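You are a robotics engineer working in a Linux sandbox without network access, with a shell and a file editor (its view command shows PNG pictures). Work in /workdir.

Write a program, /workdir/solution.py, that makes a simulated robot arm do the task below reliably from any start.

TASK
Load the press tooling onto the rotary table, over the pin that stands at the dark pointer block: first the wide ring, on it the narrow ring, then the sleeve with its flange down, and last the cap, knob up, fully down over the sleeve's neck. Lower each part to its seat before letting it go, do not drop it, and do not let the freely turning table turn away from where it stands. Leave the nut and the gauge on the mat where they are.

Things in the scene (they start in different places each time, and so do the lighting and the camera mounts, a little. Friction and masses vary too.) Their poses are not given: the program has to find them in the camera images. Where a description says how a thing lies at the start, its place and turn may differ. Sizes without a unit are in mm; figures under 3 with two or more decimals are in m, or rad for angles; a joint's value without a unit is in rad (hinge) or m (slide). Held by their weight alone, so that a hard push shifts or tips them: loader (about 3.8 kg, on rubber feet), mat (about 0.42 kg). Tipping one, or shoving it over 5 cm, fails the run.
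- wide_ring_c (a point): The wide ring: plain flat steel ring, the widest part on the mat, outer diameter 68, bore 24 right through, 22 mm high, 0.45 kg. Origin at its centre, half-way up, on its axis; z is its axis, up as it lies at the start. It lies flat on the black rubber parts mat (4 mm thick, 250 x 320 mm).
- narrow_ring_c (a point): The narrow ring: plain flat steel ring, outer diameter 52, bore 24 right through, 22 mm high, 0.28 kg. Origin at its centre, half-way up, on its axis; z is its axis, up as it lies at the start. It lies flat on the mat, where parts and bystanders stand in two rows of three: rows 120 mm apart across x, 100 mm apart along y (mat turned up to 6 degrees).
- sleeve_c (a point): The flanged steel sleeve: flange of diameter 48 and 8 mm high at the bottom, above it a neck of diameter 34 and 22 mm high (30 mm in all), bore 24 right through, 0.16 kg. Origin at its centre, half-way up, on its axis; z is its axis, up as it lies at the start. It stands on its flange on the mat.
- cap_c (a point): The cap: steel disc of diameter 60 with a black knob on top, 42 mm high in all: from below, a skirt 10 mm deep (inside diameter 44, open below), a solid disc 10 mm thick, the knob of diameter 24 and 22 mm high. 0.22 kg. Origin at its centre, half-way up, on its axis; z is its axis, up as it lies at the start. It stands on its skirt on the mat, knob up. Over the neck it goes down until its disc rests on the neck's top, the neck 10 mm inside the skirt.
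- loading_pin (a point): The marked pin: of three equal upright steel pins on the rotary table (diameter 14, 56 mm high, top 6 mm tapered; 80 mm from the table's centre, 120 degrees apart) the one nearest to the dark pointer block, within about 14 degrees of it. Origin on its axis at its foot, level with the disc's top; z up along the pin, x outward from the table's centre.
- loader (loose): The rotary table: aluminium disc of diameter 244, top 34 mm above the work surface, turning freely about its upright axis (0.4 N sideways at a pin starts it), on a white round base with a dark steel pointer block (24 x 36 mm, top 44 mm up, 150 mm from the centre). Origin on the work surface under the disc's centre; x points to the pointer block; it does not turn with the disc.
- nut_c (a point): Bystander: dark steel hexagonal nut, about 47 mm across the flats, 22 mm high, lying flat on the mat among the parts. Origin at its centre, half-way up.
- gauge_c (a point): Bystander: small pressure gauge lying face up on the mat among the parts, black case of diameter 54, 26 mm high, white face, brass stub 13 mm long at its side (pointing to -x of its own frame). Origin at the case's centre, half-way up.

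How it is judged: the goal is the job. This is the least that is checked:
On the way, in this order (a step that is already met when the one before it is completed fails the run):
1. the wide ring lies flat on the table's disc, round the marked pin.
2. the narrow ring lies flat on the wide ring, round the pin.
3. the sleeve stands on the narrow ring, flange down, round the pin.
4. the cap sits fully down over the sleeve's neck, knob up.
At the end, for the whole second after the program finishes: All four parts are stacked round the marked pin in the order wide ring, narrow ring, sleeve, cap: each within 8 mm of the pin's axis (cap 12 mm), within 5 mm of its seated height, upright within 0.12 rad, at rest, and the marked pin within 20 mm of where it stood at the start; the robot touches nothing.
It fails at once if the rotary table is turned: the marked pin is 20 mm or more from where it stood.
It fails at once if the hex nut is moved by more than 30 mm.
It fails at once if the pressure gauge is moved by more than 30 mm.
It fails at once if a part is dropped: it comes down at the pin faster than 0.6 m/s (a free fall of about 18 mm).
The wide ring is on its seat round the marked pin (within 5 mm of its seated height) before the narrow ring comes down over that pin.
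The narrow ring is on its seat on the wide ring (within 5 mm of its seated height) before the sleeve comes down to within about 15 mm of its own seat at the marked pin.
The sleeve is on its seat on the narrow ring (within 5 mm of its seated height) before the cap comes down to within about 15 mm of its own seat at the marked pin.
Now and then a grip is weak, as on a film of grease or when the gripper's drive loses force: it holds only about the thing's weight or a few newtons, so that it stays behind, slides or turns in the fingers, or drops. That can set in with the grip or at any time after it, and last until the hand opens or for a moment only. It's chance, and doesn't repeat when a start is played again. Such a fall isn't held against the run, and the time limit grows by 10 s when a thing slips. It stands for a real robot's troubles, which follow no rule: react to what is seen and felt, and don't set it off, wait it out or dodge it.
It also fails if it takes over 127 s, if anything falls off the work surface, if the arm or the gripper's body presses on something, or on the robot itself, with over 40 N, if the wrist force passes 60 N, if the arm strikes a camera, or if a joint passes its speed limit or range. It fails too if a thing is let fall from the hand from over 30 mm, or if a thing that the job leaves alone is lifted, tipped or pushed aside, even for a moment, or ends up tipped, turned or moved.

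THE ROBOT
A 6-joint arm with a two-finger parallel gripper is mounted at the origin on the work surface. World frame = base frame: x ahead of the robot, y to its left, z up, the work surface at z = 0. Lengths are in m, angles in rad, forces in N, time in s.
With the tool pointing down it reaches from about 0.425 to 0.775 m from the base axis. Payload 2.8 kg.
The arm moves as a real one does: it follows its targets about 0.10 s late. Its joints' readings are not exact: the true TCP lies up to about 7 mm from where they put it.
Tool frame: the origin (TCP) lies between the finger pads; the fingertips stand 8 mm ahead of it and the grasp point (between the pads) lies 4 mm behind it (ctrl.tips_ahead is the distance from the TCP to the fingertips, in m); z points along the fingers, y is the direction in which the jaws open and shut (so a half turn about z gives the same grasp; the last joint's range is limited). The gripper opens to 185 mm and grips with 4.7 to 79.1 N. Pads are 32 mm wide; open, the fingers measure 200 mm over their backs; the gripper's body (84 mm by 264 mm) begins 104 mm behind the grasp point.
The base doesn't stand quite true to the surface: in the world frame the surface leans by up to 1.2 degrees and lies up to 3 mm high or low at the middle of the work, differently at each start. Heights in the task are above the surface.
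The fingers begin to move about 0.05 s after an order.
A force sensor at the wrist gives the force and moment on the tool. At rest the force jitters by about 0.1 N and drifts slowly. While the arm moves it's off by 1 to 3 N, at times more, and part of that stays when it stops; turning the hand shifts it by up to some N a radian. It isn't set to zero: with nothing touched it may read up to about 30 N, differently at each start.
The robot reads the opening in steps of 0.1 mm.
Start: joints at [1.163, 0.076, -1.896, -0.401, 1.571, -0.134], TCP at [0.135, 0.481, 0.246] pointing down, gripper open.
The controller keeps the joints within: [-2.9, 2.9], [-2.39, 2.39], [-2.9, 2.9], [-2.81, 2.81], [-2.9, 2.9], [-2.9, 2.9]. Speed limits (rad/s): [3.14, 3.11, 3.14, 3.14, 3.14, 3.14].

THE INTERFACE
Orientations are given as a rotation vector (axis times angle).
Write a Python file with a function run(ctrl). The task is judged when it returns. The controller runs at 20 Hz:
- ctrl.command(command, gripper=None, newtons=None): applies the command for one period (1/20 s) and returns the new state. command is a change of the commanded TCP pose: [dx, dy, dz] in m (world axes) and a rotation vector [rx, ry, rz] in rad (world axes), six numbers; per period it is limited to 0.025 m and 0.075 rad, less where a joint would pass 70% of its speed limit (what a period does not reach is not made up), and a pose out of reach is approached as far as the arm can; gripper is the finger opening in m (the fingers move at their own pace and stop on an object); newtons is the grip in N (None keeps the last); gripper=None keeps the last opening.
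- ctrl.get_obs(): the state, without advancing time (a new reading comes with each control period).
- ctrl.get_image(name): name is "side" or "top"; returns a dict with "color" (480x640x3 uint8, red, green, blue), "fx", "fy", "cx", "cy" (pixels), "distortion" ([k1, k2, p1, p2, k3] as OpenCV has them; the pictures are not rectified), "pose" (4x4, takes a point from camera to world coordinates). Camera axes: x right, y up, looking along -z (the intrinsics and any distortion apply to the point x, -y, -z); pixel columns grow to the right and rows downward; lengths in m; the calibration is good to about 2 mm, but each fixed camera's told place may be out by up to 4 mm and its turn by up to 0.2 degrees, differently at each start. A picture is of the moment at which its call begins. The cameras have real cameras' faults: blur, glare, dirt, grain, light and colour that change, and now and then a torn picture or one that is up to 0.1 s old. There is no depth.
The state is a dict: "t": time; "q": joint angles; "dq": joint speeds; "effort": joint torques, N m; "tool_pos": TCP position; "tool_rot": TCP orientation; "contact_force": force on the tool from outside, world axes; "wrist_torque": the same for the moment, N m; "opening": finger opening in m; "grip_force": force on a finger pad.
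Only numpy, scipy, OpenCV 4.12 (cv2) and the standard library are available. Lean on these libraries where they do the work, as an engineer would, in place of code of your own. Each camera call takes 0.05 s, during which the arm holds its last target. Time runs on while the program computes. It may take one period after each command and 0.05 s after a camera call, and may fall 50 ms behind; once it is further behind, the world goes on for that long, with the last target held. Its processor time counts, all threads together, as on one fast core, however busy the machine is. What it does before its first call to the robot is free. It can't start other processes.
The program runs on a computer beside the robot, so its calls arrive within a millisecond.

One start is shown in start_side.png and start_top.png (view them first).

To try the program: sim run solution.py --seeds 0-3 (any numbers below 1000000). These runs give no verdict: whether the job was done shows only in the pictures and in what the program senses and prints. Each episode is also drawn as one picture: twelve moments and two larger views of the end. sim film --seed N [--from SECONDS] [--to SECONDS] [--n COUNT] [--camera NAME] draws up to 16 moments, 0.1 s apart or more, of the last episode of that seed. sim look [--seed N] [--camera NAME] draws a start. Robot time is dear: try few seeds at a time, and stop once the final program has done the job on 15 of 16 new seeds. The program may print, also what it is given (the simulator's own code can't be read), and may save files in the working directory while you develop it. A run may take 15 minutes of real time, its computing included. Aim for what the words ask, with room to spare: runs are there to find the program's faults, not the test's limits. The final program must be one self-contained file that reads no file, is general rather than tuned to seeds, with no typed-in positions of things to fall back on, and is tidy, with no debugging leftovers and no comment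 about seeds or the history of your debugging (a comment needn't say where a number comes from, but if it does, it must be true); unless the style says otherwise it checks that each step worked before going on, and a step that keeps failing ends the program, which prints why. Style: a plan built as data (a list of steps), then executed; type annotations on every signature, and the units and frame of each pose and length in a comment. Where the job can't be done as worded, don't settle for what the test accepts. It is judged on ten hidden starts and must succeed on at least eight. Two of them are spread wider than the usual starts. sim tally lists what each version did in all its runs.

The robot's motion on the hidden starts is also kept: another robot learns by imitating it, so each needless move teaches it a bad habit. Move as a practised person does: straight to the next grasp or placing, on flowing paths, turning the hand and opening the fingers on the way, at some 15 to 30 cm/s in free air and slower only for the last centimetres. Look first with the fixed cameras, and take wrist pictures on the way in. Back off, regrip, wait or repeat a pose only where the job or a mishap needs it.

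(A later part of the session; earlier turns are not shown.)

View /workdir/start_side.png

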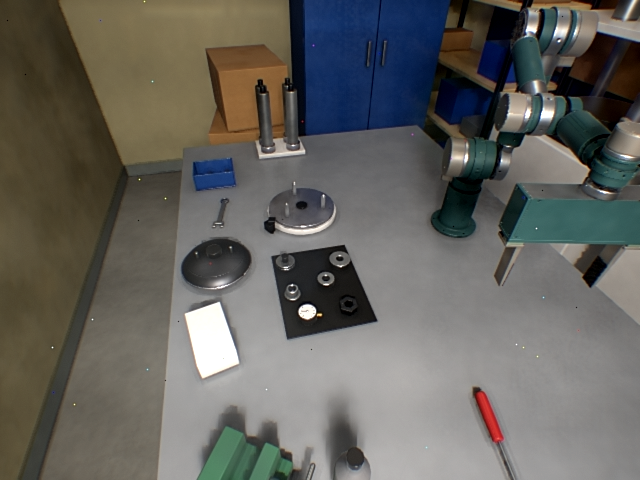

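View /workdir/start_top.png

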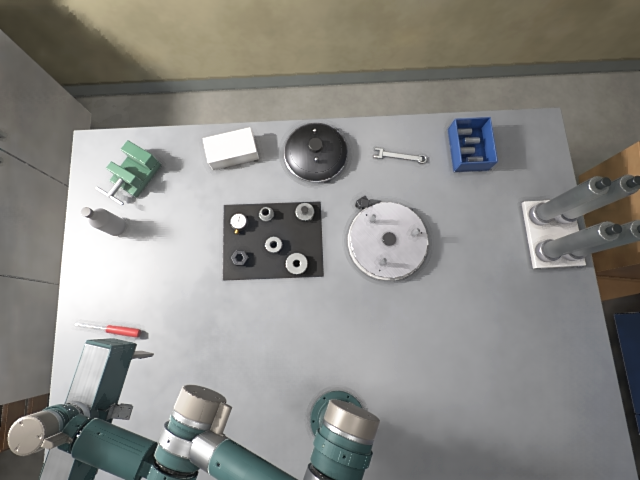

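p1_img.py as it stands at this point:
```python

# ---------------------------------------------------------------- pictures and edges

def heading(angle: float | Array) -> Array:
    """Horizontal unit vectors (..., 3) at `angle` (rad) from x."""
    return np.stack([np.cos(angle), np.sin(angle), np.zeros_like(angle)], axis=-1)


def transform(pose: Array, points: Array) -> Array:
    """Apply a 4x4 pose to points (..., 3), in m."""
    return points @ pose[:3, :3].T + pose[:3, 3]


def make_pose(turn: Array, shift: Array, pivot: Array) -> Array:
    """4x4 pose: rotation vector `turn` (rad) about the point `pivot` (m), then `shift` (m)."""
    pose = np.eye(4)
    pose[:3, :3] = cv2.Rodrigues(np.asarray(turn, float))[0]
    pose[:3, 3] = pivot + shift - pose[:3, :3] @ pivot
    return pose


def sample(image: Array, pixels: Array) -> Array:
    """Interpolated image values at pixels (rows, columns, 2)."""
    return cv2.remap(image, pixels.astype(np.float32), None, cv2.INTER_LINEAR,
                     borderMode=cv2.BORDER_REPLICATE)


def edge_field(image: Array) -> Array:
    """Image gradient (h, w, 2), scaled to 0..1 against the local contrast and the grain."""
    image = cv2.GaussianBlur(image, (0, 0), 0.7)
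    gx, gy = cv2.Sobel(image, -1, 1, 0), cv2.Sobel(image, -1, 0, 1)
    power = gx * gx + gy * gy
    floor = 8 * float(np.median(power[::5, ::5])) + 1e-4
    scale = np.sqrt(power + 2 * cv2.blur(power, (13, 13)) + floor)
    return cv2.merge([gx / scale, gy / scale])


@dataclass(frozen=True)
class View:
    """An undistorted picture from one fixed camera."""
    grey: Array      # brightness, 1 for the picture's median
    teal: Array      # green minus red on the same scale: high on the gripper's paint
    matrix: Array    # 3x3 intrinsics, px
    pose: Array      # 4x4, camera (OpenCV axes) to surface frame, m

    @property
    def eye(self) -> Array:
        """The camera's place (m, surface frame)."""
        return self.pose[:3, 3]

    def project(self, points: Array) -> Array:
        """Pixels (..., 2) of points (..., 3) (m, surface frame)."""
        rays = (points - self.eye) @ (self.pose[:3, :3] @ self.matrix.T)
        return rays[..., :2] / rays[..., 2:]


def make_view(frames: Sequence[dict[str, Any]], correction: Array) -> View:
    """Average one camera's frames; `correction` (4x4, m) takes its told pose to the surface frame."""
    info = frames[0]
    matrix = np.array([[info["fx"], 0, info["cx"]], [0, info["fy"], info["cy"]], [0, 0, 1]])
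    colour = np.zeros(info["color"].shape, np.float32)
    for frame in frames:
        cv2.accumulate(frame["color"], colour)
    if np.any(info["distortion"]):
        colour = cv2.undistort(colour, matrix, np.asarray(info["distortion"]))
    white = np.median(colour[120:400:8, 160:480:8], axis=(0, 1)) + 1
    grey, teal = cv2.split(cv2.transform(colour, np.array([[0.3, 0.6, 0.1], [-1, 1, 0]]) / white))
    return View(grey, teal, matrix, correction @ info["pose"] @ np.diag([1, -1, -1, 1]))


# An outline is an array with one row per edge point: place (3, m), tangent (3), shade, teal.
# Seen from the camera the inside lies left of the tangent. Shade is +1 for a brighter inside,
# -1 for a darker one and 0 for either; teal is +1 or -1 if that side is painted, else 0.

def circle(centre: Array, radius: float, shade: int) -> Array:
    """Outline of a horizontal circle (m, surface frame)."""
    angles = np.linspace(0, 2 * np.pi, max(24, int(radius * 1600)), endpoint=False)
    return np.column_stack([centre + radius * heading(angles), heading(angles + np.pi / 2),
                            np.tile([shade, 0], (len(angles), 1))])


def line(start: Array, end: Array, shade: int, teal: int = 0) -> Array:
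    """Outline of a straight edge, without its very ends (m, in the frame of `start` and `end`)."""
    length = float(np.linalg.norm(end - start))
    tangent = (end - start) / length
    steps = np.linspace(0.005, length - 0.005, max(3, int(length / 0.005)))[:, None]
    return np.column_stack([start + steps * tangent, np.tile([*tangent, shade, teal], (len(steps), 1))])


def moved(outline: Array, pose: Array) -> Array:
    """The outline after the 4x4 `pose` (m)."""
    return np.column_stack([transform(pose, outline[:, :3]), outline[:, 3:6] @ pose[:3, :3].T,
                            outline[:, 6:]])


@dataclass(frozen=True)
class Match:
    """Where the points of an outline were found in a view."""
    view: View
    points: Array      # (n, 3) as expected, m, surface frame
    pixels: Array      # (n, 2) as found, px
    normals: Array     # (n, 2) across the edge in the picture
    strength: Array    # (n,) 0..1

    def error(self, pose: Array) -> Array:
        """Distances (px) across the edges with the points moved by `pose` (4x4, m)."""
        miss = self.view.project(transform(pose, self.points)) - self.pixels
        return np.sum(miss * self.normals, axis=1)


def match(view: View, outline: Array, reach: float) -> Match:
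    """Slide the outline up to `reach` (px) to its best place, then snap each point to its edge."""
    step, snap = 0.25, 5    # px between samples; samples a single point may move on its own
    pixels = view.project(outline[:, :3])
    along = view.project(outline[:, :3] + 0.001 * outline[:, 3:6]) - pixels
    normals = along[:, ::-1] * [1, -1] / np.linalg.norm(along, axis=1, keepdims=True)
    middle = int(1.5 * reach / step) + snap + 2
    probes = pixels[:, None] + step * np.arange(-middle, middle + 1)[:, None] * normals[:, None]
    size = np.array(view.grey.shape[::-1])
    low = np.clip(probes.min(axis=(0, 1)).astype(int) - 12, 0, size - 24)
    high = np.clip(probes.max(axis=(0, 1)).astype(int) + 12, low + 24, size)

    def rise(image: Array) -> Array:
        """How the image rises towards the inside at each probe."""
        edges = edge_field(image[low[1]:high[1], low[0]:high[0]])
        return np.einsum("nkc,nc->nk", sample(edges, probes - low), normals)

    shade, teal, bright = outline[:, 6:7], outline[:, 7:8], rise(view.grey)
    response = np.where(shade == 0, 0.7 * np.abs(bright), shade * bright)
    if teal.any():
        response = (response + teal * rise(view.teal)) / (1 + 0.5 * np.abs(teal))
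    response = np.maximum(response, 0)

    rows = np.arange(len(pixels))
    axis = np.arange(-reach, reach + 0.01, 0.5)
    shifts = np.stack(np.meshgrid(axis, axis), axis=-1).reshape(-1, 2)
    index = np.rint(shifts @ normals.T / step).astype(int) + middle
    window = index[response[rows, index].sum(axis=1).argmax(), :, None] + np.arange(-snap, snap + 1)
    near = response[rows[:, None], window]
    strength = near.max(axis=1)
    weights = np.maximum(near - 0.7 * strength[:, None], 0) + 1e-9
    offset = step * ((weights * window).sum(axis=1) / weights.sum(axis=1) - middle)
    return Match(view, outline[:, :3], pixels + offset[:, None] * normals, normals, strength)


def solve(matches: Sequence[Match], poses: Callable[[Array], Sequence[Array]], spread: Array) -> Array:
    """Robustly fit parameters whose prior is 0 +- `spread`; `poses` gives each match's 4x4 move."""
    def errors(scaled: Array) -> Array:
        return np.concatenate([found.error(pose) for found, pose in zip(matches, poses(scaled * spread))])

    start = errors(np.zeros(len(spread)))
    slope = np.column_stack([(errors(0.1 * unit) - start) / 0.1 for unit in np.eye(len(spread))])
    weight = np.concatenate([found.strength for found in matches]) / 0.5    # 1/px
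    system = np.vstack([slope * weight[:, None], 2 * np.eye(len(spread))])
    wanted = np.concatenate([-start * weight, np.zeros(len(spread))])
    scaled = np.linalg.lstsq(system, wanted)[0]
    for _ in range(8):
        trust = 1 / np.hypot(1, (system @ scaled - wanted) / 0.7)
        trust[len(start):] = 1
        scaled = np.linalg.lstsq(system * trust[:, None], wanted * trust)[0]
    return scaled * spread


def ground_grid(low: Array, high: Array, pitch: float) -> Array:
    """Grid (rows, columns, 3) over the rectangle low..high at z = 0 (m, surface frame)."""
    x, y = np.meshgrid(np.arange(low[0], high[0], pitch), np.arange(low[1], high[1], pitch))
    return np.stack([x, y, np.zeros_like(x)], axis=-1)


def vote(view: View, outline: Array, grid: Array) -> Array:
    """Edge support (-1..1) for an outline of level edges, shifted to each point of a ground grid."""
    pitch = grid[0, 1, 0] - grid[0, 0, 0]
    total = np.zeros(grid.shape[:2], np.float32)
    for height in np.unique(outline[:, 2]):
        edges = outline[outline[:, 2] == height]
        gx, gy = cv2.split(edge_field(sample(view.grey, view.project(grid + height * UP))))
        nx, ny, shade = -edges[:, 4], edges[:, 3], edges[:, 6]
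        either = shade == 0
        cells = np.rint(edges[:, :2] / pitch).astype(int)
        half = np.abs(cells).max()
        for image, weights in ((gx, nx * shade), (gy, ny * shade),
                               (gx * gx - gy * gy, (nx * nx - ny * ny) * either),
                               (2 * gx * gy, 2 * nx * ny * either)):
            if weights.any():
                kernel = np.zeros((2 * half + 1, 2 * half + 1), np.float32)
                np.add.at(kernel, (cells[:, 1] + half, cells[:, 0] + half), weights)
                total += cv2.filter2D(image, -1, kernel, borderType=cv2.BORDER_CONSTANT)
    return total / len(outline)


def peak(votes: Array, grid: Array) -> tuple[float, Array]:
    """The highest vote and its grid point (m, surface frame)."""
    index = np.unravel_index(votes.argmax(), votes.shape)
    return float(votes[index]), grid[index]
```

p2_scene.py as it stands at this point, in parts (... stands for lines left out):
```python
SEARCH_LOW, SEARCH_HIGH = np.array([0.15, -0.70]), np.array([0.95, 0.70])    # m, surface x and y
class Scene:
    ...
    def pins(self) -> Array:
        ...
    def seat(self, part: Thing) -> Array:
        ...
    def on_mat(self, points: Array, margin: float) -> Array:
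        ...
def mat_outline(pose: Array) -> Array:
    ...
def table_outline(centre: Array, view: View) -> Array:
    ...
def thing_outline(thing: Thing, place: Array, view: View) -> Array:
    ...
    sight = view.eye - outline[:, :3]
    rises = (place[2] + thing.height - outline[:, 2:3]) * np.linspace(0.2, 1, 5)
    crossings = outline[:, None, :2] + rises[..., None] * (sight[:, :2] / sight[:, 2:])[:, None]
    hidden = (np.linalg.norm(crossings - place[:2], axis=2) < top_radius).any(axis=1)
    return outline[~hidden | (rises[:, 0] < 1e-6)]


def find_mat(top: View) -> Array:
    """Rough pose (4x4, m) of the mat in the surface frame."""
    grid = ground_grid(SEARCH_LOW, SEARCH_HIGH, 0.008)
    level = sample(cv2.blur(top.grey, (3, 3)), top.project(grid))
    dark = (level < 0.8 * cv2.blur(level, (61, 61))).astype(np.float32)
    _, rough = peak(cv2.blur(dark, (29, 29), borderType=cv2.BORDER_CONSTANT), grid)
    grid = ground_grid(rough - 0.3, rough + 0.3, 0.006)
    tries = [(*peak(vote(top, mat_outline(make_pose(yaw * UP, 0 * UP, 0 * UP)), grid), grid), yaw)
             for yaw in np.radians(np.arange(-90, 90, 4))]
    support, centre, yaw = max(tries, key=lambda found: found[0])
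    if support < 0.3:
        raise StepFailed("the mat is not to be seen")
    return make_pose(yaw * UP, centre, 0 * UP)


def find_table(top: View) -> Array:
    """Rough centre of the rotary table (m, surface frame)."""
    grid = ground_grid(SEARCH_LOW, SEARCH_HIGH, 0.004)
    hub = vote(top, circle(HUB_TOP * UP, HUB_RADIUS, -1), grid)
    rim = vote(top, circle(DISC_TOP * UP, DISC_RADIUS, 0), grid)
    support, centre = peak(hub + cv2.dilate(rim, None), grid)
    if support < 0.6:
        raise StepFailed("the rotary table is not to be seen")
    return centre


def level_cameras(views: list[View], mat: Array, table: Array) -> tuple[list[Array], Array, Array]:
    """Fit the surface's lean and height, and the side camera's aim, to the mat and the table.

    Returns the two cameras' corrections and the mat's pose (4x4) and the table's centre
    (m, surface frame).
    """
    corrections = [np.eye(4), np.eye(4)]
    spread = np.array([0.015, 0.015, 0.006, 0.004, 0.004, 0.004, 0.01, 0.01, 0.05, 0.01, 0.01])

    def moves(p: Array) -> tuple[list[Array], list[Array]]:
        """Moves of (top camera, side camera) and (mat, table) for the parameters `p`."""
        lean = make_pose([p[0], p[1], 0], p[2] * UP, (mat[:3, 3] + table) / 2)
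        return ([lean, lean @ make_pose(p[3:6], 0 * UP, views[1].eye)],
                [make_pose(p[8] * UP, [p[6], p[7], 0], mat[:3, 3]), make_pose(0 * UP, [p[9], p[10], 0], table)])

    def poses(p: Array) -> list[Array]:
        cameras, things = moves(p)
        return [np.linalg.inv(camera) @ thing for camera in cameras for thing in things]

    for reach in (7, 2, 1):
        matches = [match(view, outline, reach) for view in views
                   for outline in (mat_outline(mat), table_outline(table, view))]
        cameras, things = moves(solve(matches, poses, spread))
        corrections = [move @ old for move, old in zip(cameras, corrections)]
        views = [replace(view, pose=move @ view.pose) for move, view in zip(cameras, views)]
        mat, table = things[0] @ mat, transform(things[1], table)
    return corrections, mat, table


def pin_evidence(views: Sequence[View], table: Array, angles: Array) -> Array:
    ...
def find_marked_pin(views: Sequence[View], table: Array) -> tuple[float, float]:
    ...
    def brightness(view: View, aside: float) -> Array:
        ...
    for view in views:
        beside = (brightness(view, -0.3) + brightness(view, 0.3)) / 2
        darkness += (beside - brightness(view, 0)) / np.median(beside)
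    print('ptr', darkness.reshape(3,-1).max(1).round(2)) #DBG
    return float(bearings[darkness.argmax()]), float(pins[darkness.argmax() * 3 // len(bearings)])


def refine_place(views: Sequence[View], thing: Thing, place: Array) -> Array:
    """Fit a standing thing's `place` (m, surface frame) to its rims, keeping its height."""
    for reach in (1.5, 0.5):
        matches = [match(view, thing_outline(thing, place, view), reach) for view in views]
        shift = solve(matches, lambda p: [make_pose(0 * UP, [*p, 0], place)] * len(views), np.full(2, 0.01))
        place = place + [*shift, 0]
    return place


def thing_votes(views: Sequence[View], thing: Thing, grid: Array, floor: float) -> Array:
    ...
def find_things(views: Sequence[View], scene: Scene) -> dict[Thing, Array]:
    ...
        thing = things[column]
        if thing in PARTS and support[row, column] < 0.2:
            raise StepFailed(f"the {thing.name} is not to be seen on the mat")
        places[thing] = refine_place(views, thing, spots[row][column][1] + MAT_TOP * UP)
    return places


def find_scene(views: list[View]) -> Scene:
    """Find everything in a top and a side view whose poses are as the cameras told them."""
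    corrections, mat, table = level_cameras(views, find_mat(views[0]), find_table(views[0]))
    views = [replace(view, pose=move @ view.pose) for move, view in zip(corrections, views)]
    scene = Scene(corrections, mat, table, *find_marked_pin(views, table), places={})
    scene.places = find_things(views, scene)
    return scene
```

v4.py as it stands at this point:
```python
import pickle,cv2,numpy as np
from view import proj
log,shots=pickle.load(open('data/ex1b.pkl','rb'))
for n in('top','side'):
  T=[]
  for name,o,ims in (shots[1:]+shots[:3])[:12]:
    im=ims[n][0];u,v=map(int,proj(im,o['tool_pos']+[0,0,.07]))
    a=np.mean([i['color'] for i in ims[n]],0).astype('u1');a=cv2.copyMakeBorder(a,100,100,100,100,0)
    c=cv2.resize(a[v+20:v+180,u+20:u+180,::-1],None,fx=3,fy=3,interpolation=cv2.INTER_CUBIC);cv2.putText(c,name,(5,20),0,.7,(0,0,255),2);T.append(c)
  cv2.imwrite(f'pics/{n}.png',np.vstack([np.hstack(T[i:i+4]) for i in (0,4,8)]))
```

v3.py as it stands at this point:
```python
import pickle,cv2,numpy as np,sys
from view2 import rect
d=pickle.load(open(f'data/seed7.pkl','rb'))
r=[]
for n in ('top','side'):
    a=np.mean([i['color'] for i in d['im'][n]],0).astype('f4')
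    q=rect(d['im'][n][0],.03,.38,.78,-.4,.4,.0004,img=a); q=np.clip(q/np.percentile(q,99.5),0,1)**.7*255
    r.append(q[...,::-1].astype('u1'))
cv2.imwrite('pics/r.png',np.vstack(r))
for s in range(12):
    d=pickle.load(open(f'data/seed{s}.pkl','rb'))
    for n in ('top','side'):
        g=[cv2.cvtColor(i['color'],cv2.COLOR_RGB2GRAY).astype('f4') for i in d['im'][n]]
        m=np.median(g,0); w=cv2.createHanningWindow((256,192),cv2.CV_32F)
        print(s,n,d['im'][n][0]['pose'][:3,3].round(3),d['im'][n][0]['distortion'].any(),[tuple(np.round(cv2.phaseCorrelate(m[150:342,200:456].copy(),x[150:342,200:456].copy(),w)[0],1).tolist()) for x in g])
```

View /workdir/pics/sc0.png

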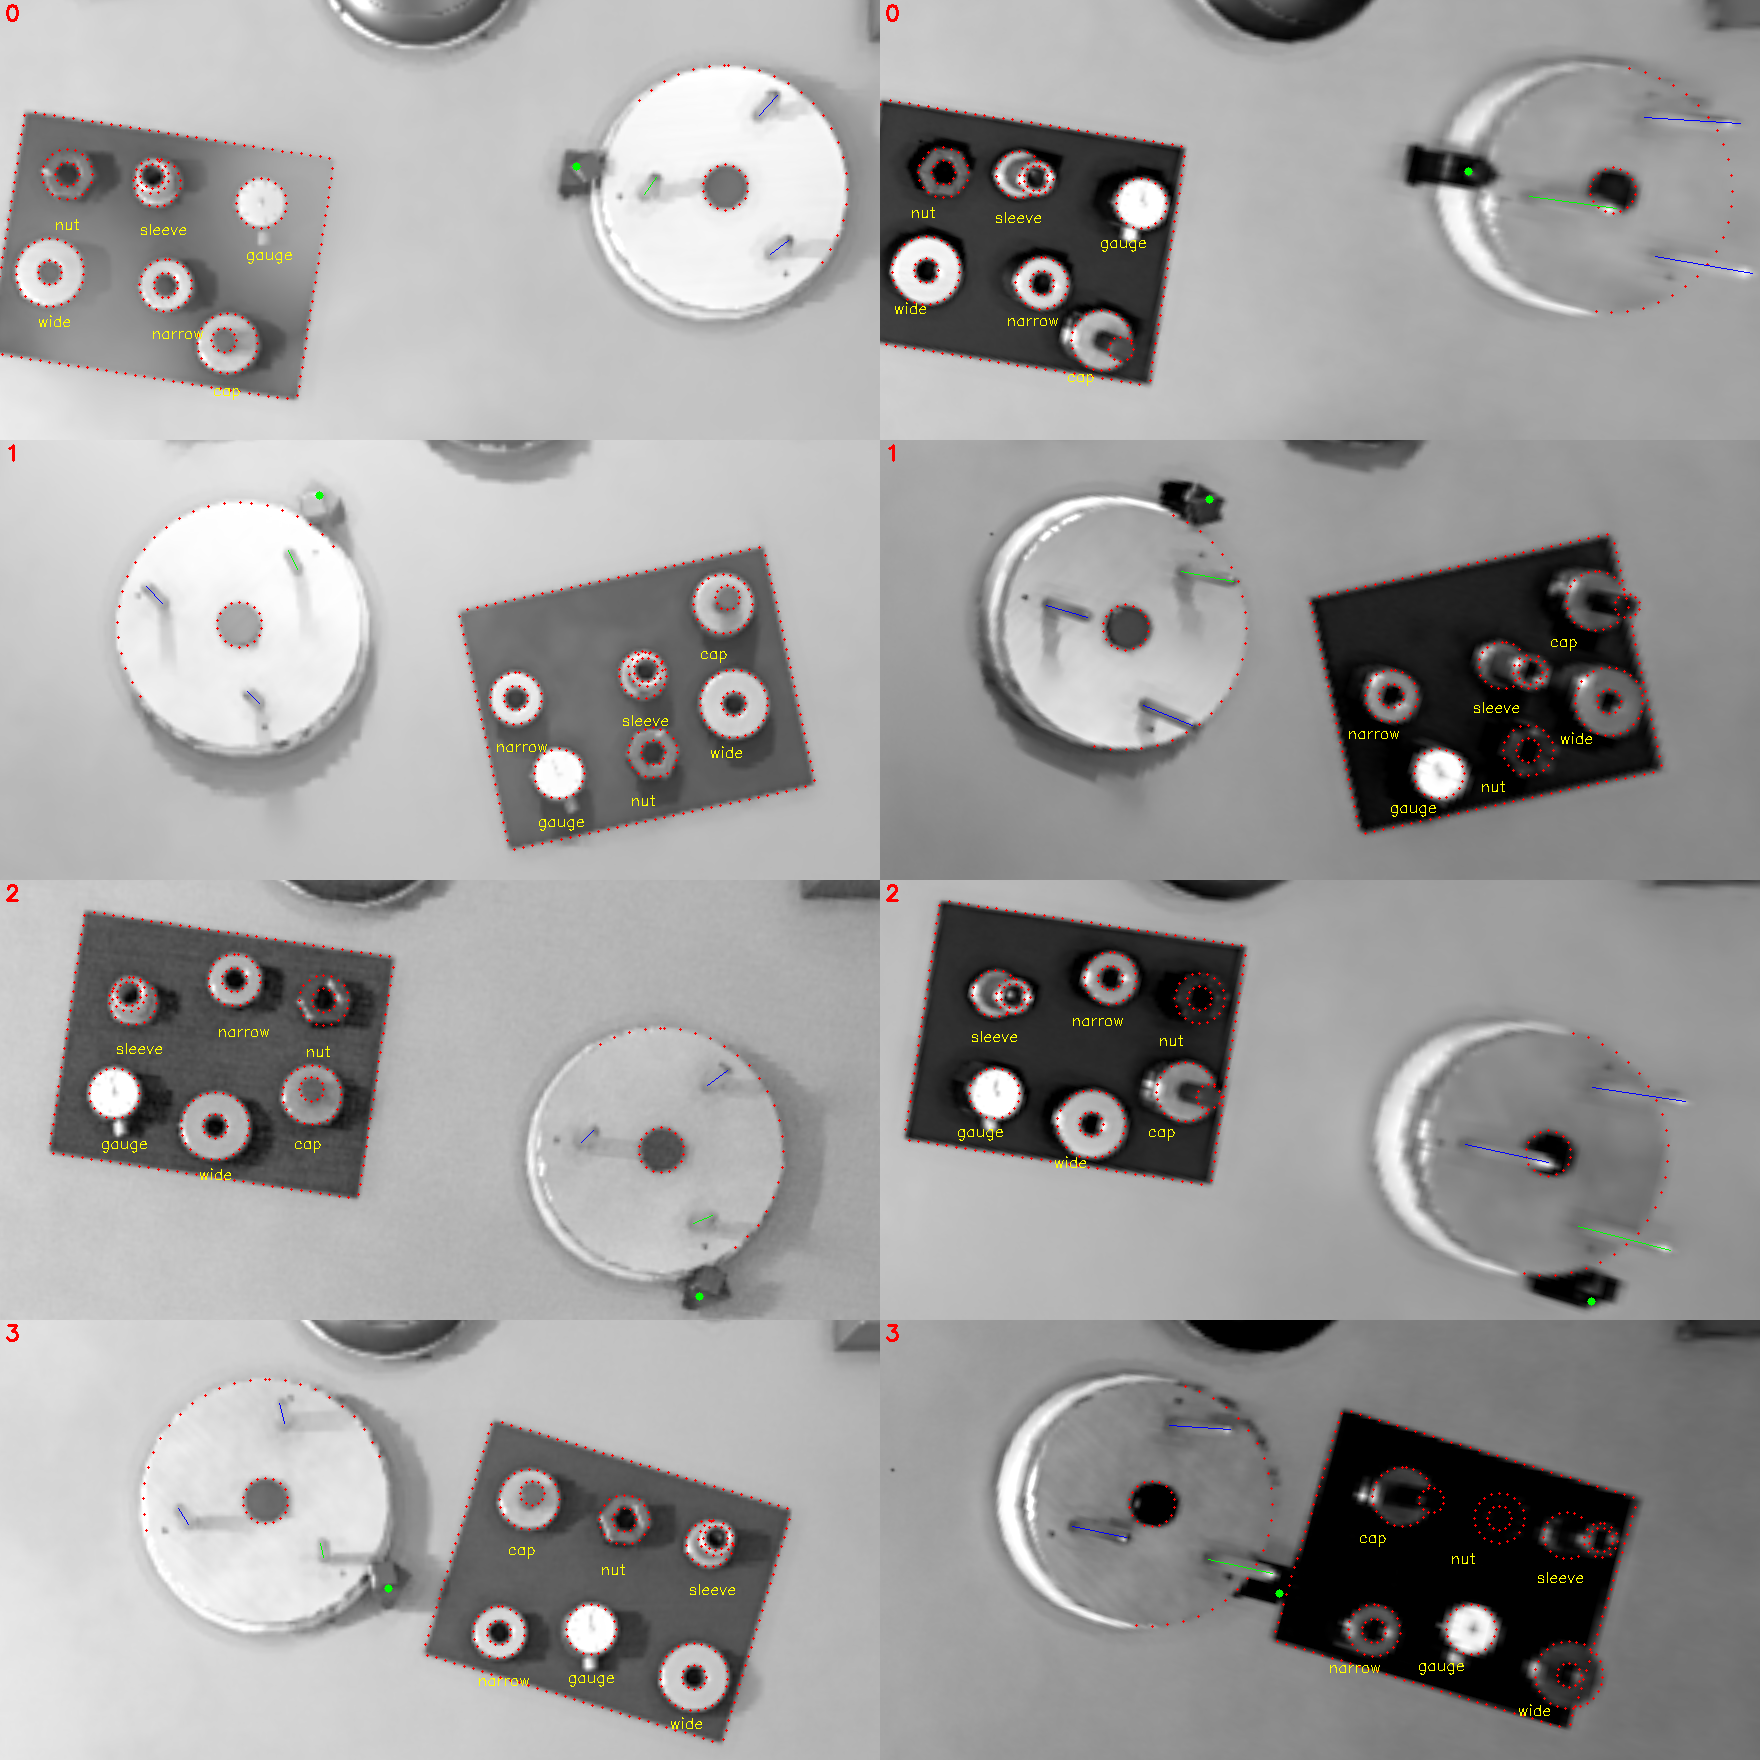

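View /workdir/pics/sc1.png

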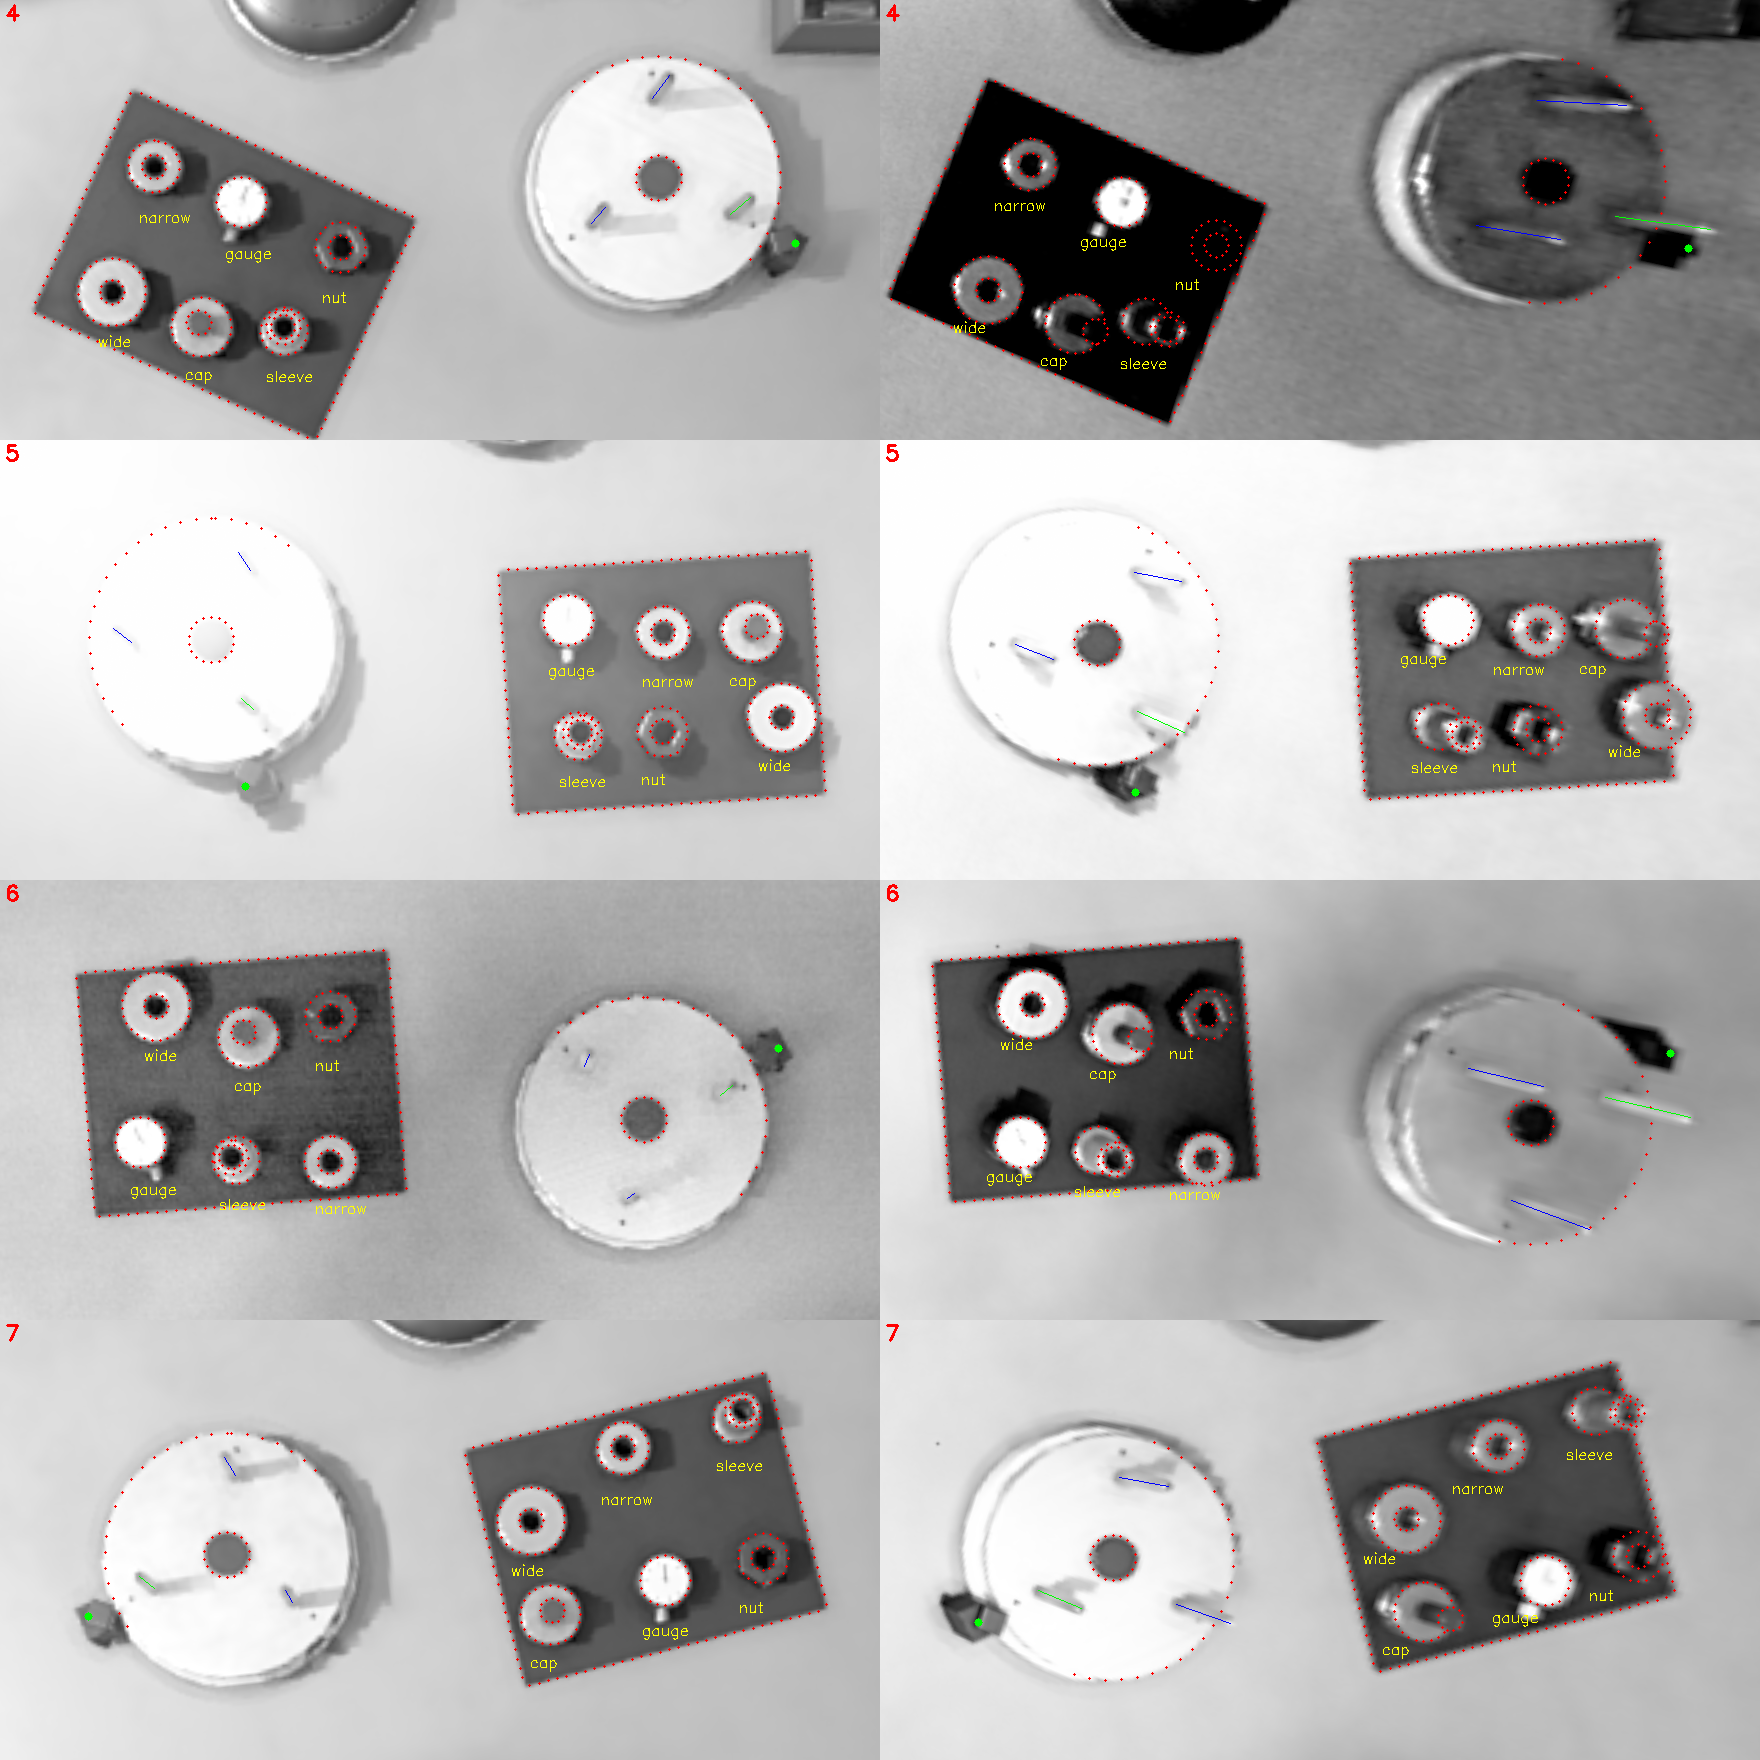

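```bash
cd /workdir; python3 - <<'E'
s=open('p1_img.py').read()
a=s.index('def vote(');b=s.index('def peak(')
s=s[:a]+'''class Ballot:
    """Edge support for level outlines in one view, at every point of a ground grid."""

    def __init__(self, view: View, grid: Array) -> None:
        self.view, self.grid = view, grid
        self.fields: dict[float, Sequence[Array]] = {}    # by height (m, surface z)

    def votes(self, outline: Array) -> Array:
        """Support (-1..1) for an outline drawn about x = y = 0 (m, surface frame)."""
        pitch = self.grid[0, 1, 0] - self.grid[0, 0, 0]
        total = np.zeros(self.grid.shape[:2], np.float32)
        for height in np.unique(outline[:, 2]):
            if height not in self.fields:
                level = sample(self.view.grey, self.view.project(self.grid + height * UP))
                gx, gy = cv2.split(edge_field(level))
                self.fields[height] = gx, gy, gx * gx - gy * gy, 2 * gx * gy
            edges = outline[outline[:, 2] == height]
            nx, ny, shade = -edges[:, 4], edges[:, 3], edges[:, 6]
            shares = nx * shade, ny * shade, (nx * nx - ny * ny) * (shade == 0), 2 * nx * ny * (shade == 0)
            cells = np.rint(edges[:, :2] / pitch).astype(int)
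            half = np.abs(cells).max()
            for image, share in zip(self.fields[height], shares):
                if share.any():
                    kernel = np.zeros((2 * half + 1, 2 * half + 1), np.float32)
                    np.add.at(kernel, (cells[:, 1] + half, cells[:, 0] + half), share)
                    total += cv2.filter2D(image, -1, kernel, borderType=cv2.BORDER_CONSTANT)
        return total / len(outline)


'''+s[b:]
s=s.replace('''    return cv2.remap(image, pixels.astype(np.float32), None, cv2.INTER_LINEAR,
                     borderMode=cv2.BORDER_REPLICATE)''','''    return cv2.remap(image, pixels.astype(np.float32), None, cv2.INTER_LINEAR,
                     borderMode=cv2.BORDER_REPLICATE)''')
s=s.replace('''        rays = (points - self.eye) @ (self.pose[:3, :3] @ self.matrix.T)
        return rays[..., :2] / rays[..., 2:]''','''        projection = self.matrix @ np.linalg.inv(self.pose)[:3]
        return cv2.perspectiveTransform(points.reshape(1, -1, 3), projection).reshape(*points.shape[:-1], 2)''')
open('p1_img.py','w').write(s)
s=open('p2_scene.py').read()
a=s.index('def find_mat(');b=s.index('def level_cameras(')
s=s[:a]+'''def find_mat(top: View) -> Array:
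    """Rough pose (4x4, m) of the mat in the surface frame."""
    def best(grid: Array, yaws: Array) -> tuple[float, Array, float]:
        ballot = Ballot(top, grid)
        tries = [(*peak(ballot.votes(mat_outline(make_pose(yaw * UP, 0 * UP, 0 * UP))), grid), yaw)
                 for yaw in yaws]
        return max(tries, key=lambda found: found[0])

    _, centre, yaw = best(ground_grid(SEARCH_LOW, SEARCH_HIGH, 0.010), np.radians(np.arange(-90, 90, 6)))
    support, centre, yaw = best(ground_grid(centre - 0.23, centre + 0.23, 0.004),
                                yaw + np.radians(np.arange(-4.5, 5, 1.5)))
    print('mat',support) #DBG
    if support < 0.3:
        raise StepFailed("the mat is not to be seen")
    return make_pose(yaw * UP, centre, 0 * UP)


def find_table(top: View) -> Array:
    """Rough centre of the rotary table (m, surface frame)."""
    ballot = Ballot(top, ground_grid(SEARCH_LOW, SEARCH_HIGH, 0.004))
    hub = ballot.votes(circle(DISC_TOP * UP, HUB_RADIUS, -1))
    rim = ballot.votes(circle(DISC_TOP * UP, DISC_RADIUS, 0))
    support, centre = peak(hub + 2 * cv2.dilate(rim, None), ballot.grid)
    print('table',support,peak((hub + 2 * cv2.dilate(rim, None))*(np.linalg.norm(ballot.grid-centre,axis=2)>.03), ballot.grid)[0]) #DBG
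    if support < 0.6:
        raise StepFailed("the rotary table is not to be seen")
    return centre


'''+s[b:]
a=s.index('def refine_place(');b=s.index('def find_scene(')
s=s[:a]+'''def refine_place(top: View, thing: Thing, place: Array) -> Array:
    """Fit a standing thing's `place` (m, surface frame) to its rims, keeping its height."""
    for reach in (1.5, 0.5):
        found = match(top, thing_outline(thing, place, top), reach)
        shift = solve([found], lambda p: [make_pose(0 * UP, [*p, 0], 0 * UP)], np.full(2, 0.01))
        place = place + [*shift, 0]
    return place


def thing_votes(ballots: Sequence[Ballot], thing: Thing, floor: float) -> Array:
    """Support over the ballots' grid for the thing standing at surface z = `floor` (m)."""
    middle = ballots[0].grid.mean(axis=(0, 1))
    shift = make_pose(0 * UP, -middle, 0 * UP)
    return np.mean([ballot.votes(moved(thing_outline(thing, middle + floor * UP, ballot.view), shift))
                    for ballot in ballots], axis=0)


def face_contrast(top: View, place: Array, radius: float) -> float:
    """Brightness over the mat's, `radius` (m) from the axis of a ring at `place` (m, surface frame)."""
    face, mat = (np.median(sample(top.grey, top.project(circle(place + NARROW.height * UP, r, 0)[None, :, :3])))
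                 for r in (radius, 0.042))
    return float(face - mat)


def find_things(views: Sequence[View], scene: Scene) -> dict[Thing, Array]:
    """Tell the six things on the mat apart and place each (m, surface frame)."""
    things = (*PARTS, NUT, GAUGE)
    grid = ground_grid(scene.mat[:3, 3] - 0.21, scene.mat[:3, 3] + 0.21, 0.002)
    ballots = [Ballot(view, grid) for view in views]
    votes = [thing_votes(ballots, thing, MAT_TOP) for thing in things]
    left = np.max(votes, axis=0) * scene.on_mat(grid, 0.015)
    spots, tones = [], []
    for _ in things:
        centre = peak(left, grid)[1]
        distance = np.linalg.norm(grid - centre, axis=2)
        left[distance < 0.052] = -1
        spots.append([peak(np.where(distance < 0.012, each, -1), grid) for each in votes])
        tones.append([face_contrast(views[0], centre + MAT_TOP * UP, radius) for radius in (0.018, 0.007)])
    support = np.array([[found[0] for found in spot] for spot in spots])

    # The nut and the gauge are outlined like the narrow ring, but one is dark, the other unbored.
    face, middle = (np.array(tones) / np.max(tones)).T
    likeness = support.copy()
    likeness[:, things.index(NUT)] -= 0.5 * face
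    likeness[:, things.index(GAUGE)] += 0.5 * middle
    places = {}
    r,c=linear_sum_assignment(likeness, maximize=True);best=likeness[r,c].sum();alt=[] #DBG
    for i,j in zip(r,c): L=likeness.copy();L[i,j]=-9;alt.append(best-L[linear_sum_assignment(L,maximize=True)].sum()) #DBG
    print('margin',round(min(alt),2),'support',support[r,c][np.argsort(c)].round(2),'next',left.max().round(2)) #DBG
    for row, column in zip(*linear_sum_assignment(likeness, maximize=True)):
        thing = things[column]
        if thing in PARTS and support[row, column] < 0.2:
            raise StepFailed(f"the {thing.name} is not to be seen on the mat")
        places[thing] = refine_place(views[0], thing, spots[row][column][1] + MAT_TOP * UP)
    return places


'''+s[b:]
open('p2_scene.py','w').write(s)
E
sed -i "/top-side/d" t_scene.py
cat > p3_hand.py <<'E'

# ---------------------------------------------------------------- finding the hand

# The hand's shape as the cameras see it: m, tool frame.
BODY_HALF = np.array([0.026, 0.132])     # half the painted body, along x and y
PLATE_HALF = np.array([0.025, 0.125])    # half the bare plate on top of it
BODY_BOTTOM, BODY_TOP = -0.130, -0.228   # z
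WRIST_TOP, WRIST_RADIUS = -0.343, 0.033  # the round cover on the tool's axis
FOREARM_Z = -0.280                       # z at which the level forearm meets the wrist


def body_outline(eye: Array) -> Array:
    """The edges of the gripper's body that face a camera at `eye` (m, tool frame)."""
    signs = np.array([[1, 1], [1, -1], [-1, -1], [-1, 1]])    # anticlockwise seen from above
    lower, upper, plate = (np.column_stack([signs * half, np.full(4, z)]) for half, z in
                           ((BODY_HALF, BODY_BOTTOM), (BODY_HALF, BODY_TOP), (PLATE_HALF, BODY_TOP)))
    facing = [(eye - lower[i])[:2] @ (signs[i - 1] + signs[i]) > 0 for i in range(4)]
    edges = []
    for i in range(4):
        end_face = signs[i - 1, 1] == signs[i, 1]
        if facing[i]:
            edges.append(line(lower[i - 1], lower[i], 0, 1))
            edges.append(line(lower[i], upper[i], 0, 0 if facing[(i + 1) % 4] else 1))
            if not facing[i - 1]:
                edges.append(line(upper[i - 1], lower[i - 1], 0, 1))
        elif end_face:
            edges.append(line(upper[i - 1], upper[i], 0, 1))
        if facing[i] or end_face:
            edges.append(line(plate[i - 1], plate[i], 1, -1))
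    return np.vstack(edges)


def hand_outline(view: View, hand: Array, shoulder: float) -> Array:
    """The hand's edges in a view; `hand` is 4x4, tool to surface frame (m), `shoulder` joint 1 (rad)."""
    body = moved(body_outline(transform(np.linalg.inv(hand), view.eye)), hand)
    flange, wrist, cover = transform(hand, np.outer([BODY_TOP, FOREARM_Z, WRIST_TOP], UP))
    arm = np.vstack([np.linspace(flange, cover, 8), np.linspace(wrist, wrist - 0.3 * heading(shoulder), 20)])
    sight = view.eye - body[:, :3]
    sight /= np.linalg.norm(sight, axis=1, keepdims=True)
    gaps = arm - body[:, None, :3]
    ahead = np.maximum(np.einsum("nkc,nc->nk", gaps, sight), 0)
    hidden = (np.linalg.norm(gaps - ahead[..., None] * sight[:, None], axis=2) < 0.044).any(axis=1)
    outline = np.vstack([body[~hidden], circle(cover, WRIST_RADIUS, 0)])
    pixels = view.project(outline[:, :3])
    return outline[np.all((pixels > 10) & (pixels < np.array(view.grey.shape[::-1]) - 10), axis=1)]


def find_hand(views: Sequence[View], hand: Array, shoulder: float) -> Array | None:
    """The hand's pose (4x4, m, tool to surface frame) near the guess `hand`; None if not seen."""
    spread = np.array([0.001, 0.001, 0.003, 0.01, 0.01, 0.01])    # rad, then m
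    guess, move = hand, np.zeros(6)
    for reach in (7, 1):
        matches = [match(view, hand_outline(view, hand, shoulder), reach) for view in views]
        pivot = transform(guess, BODY_BOTTOM * UP)
        back = guess @ np.linalg.inv(hand)
        move = solve(matches, lambda p: [make_pose(p[:3], p[3:], pivot) @ back] * len(views), spread)
        step = make_pose(move[:3], move[3:], pivot) @ back
        hand = step @ hand
    support = [np.mean(found.strength * (np.abs(found.error(step)) < 0.8)) for found in matches]
    find_hand.dbg = support, move, matches, step #DBG
    return hand if min(support) > 0.2 else None

E
python3 t_scene.py 0 12
cat > t_cal.py <<'E'
import pickle,cv2,numpy as np,time,lib
from lib import *
np.set_printoptions(suppress=True,linewidth=150,precision=2)
log,shots=pickle.load(open('data/ex1b.pkl','rb'))
d=pickle.load(open('data/seed7.pkl','rb'))
sc=find_scene([make_view(d['im'][n][:4],np.eye(4)) for n in('top','side')])
S=[]
for name,o,ims in shots:
    V=[make_view(ims[n],c) for n,c in zip(('top','side'),sc.corrections)]
    S.append((name,V,sc.corrections[0]@make_pose(o['tool_rot'],o['tool_pos'],0*UP),o['q'][0]))
def setg(g):
    lib.BODY_HALF=g[:2];lib.PLATE_HALF=g[2:4];lib.BODY_BOTTOM,lib.BODY_TOP,lib.WRIST_TOP,lib.WRIST_RADIUS=g[4:]
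def cost(g,show=False):
    setg(g);c=0
    for name,V,H,q in S[1:]:
        t=time.time();h=find_hand(V,H,q);sup,mv,M,st=find_hand.dbg
        c+=sum(np.mean(m.strength*np.exp(-m.error(st)**2/.5)) for m in M)
        if show: print(name,np.array(sup),np.degrees(mv[:3]),None if h is None else (h-H)[:3,3]*1e3,round(time.time()-t,3))
    return c
g=np.r_[BODY_HALF,PLATE_HALF,BODY_BOTTOM,BODY_TOP,WRIST_TOP,WRIST_RADIUS]
if __name__=='__main__':
  best=cost(g,True)
  for st in (.002,.002,.001,.001,.0005):
    for i in range(8):
        for s in(1,-1):
            while True:
                h=g.copy();h[i]+=s*st;c=cost(h)
                if c>best: best,g=c,h
                else: break
    print(best,g*1e3)
  cost(g,True)
E
python3 t_cal.py
```

```text
mat 0.8063716292381287
table 1.895420789718628 0.7567120790481567
ptr [2.06 0.1  0.03]
margin 0.5 support [0.82 0.77 0.66 0.61 0.65 0.78] next 0.18
seed 0 t 1.10 lean [-0.69  0.61  0.  ] side [-0.06 -0.45 -0.11] h -0.001 pin-ptr 12.0
mat 0.8234757781028748
table 2.0458505153656006 0.8512703776359558
ptr [0.07 0.16 0.88]
margin 0.33 support [0.74 0.76 0.57 0.62 0.61 0.8 ] next 0.21
seed 1 t 1.07 lean [-0.02 -0.93  0.  ] side [ 0.18  0.2  -0.08] h 0.0017 pin-ptr -14.0
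mat 0.8363667130470276
table 1.732518196105957 0.8376646041870117
ptr [0.11 1.07 0.02]
margin 0.3 support [0.79 0.75 0.64 0.64 0.48 0.8 ] next 0.16
seed 2 t 1.07 lean [-0.56  0.44  0.  ] side [-0.24 -0.01 -0.12] h 0.0006 pin-ptr 10.0
mat 0.8220474720001221
table 1.8183319568634033 0.773811936378479
ptr [0.13 0.98 0.14]
margin 0.25 support [0.47 0.7  0.46 0.59 0.34 0.78] next 0.15
seed 3 t 1.06 lean [0.23 0.86 0.  ] side [-0.12 -0.13 -0.05] h -0.0004 pin-ptr -8.0
mat 0.8316224217414856
table 2.009922504425049 0.7334698438644409
ptr [0.28 0.45 1.27]
margin 0.27 support [0.79 0.73 0.51 0.59 0.31 0.8 ] next 0.11
seed 4 t 1.06 lean [ 0.48 -1.15  0.  ] side [-0.2   0.02 -0.29] h -0.0013 pin-ptr 0.0
mat 0.8292739391326904
table 1.60933518409729 0.879977822303772
ptr [ 0.06  0.84 -0.  ]
margin 0.32 support [0.54 0.74 0.59 0.62 0.41 0.75] next 0.21
seed 5 t 1.06 lean [-1.07  0.21  0.  ] side [-0.11 -0.05 -0.19] h 0.0008 pin-ptr 18.0
mat 0.831063449382782
table 1.905126929283142 0.7061734795570374
ptr [0.19 0.02 1.35]
margin 0.33 support [0.81 0.73 0.66 0.62 0.56 0.81] next 0.17
seed 6 t 1.27 lean [ 0.32 -1.19  0.  ] side [-0.19  0.22  0.09] h -0.0035 pin-ptr -10.0
mat 0.8077529072761536
table 1.9665855169296265 0.779512882232666
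ptr [1.27 0.09 0.01]
margin 0.36 support [0.78 0.73 0.52 0.58 0.42 0.77] next 0.22
seed 7 t 1.10 lean [-0.75  0.55  0.  ] side [-0.05  0.05 -0.14] h -0.0006 pin-ptr 0.0
mat 0.841902494430542
table 1.8714096546173096 0.7138767838478088
ptr [0.   0.05 0.99]
margin 0.47 support [0.81 0.77 0.64 0.63 0.56 0.79] next 0.21
seed 8 t 1.07 lean [ 0.25 -0.38 -0.  ] side [ 0.05 -0.12  0.  ] h -0.0007 pin-ptr 2.0
mat 0.8169915676116943
table 1.5355638265609741 0.848855197429657
ptr [0.09 0.9  0.09]
margin 0.45 support [0.66 0.75 0.62 0.59 0.41 0.79] next 0.21
seed 9 t 1.07 lean [ 0.47 -0.7  -0.  ] side [-0.33 -0.21 -0.11] h 0.0014 pin-ptr 0.0
mat 0.8300814032554626
table 1.7613130807876587 0.778235673904419
ptr [0.49 2.43 0.19]
margin 0.34 support [0.8  0.74 0.58 0.6  0.62 0.78] next 0.17
seed 10 t 1.06 lean [ 0.11 -1.1  -0.  ] side [-0.41 -0.3  -0.25] h -0.0022 pin-ptr 16.0
mat 0.8165502548217773
table 1.659576654434204 0.8229793310165405
ptr [0.31 1.04 0.06]
margin 0.4 support [0.78 0.76 0.63 0.62 0.65 0.77] next 0.19
seed 11 t 1.08 lean [ 0.51 -0.11  0.  ] side [ 0.09  0.42 -0.11] h 0.0026 pin-ptr 4.0
mat 0.8077529072761536
table 1.9665855169296265 0.779512882232666
ptr [1.27 0.09 0.01]
margin 0.36 support [0.78 0.73 0.52 0.58 0.42 0.77] next 0.22
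way [0.52 0.69] [-0.01 -0.01  0.04] [-2.15  2.3  -0.28] 0.027
pre [0.43 0.61] [-0.01  0.01  0.09] [-0.35  1.47 -1.26] 0.024
low [0.48 0.67] [-0.01  0.    0.03] [ 0.54  1.62 -0.93] 0.025
grip [0.48 0.66] [-0.01  0.    0.04] [ 0.58  1.65 -0.98] 0.024
lift [0.47 0.6 ] [-0.01  0.    0.07] [-0.54  1.08 -0.63] 0.024
pin90 [0.57 0.7 ] [-0.01 -0.    0.09] [-2.08  2.43 -0.36] 0.026
pin45 [0.64 0.67] [-0.   -0.    0.07] [-2.2   1.86 -0.24] 0.028
pin0 [0.66 0.61] [-0.01 -0.01  0.08] [-2.69  1.56 -0.84] 0.027
pin135 [0.39 0.68] [-0.01  0.01 -0.02] [-1.25  0.36 -0.8 ] 0.024
far135 [0.75 0.52] [-0.01 -0.01  0.02] [0.45 0.46 0.18] 0.026
far90 [0.65 0.52] [-0.   -0.   -0.03] [ 0.73  0.33 -0.2 ] 0.026
11.854019185200938 [  26.  132.   25.  123. -132. -228. -341.   29.]
12.282911623795792 [  26.  132.   25.  125. -132. -228. -341.   25.]
12.470770294908004 [  26.  132.   24.  124. -132. -227. -343.   24.]
12.499512493170768 [  26.  132.   24.  125. -131. -226. -343.   24.]
12.598729251437565 [  25.5  132.5   23.5  125.  -130.5 -226.  -343.    24. ]
way [0.69 0.72] [ 0.01 -0.01  0.02] [-2.86  1.61 -0.48] 0.025
pre [0.62 0.65] [ 0.   -0.    0.08] [-0.19  1.26 -0.92] 0.022
low [0.62 0.69] [ 0.   -0.    0.05] [ 0.44  1.64 -0.62] 0.022
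grip [0.62 0.69] [ 0.   -0.    0.05] [ 0.45  1.58 -0.64] 0.022
lift [0.64 0.66] [ 0.   -0.01  0.06] [-0.61  1.02 -0.08] 0.022
pin90 [0.72 0.77] [ 0.01 -0.    0.08] [-2.64  1.88 -0.83] 0.024
pin45 [0.74 0.73] [ 0.01 -0.02  0.06] [-2.24  1.25 -0.71] 0.027
pin0 [0.75 0.72] [-0.   -0.01  0.06] [-2.46  1.68 -0.83] 0.027
pin135 [0.53 0.75] [ 0.   -0.01  0.01] [-2.04  0.4  -0.26] 0.023
far135 [0.79 0.61] [-0.01 -0.01  0.01] [0.03 0.93 0.48] 0.024
far90 [0.72 0.56] [-0.01 -0.01 -0.04] [0.63 1.17 0.13] 0.023
```

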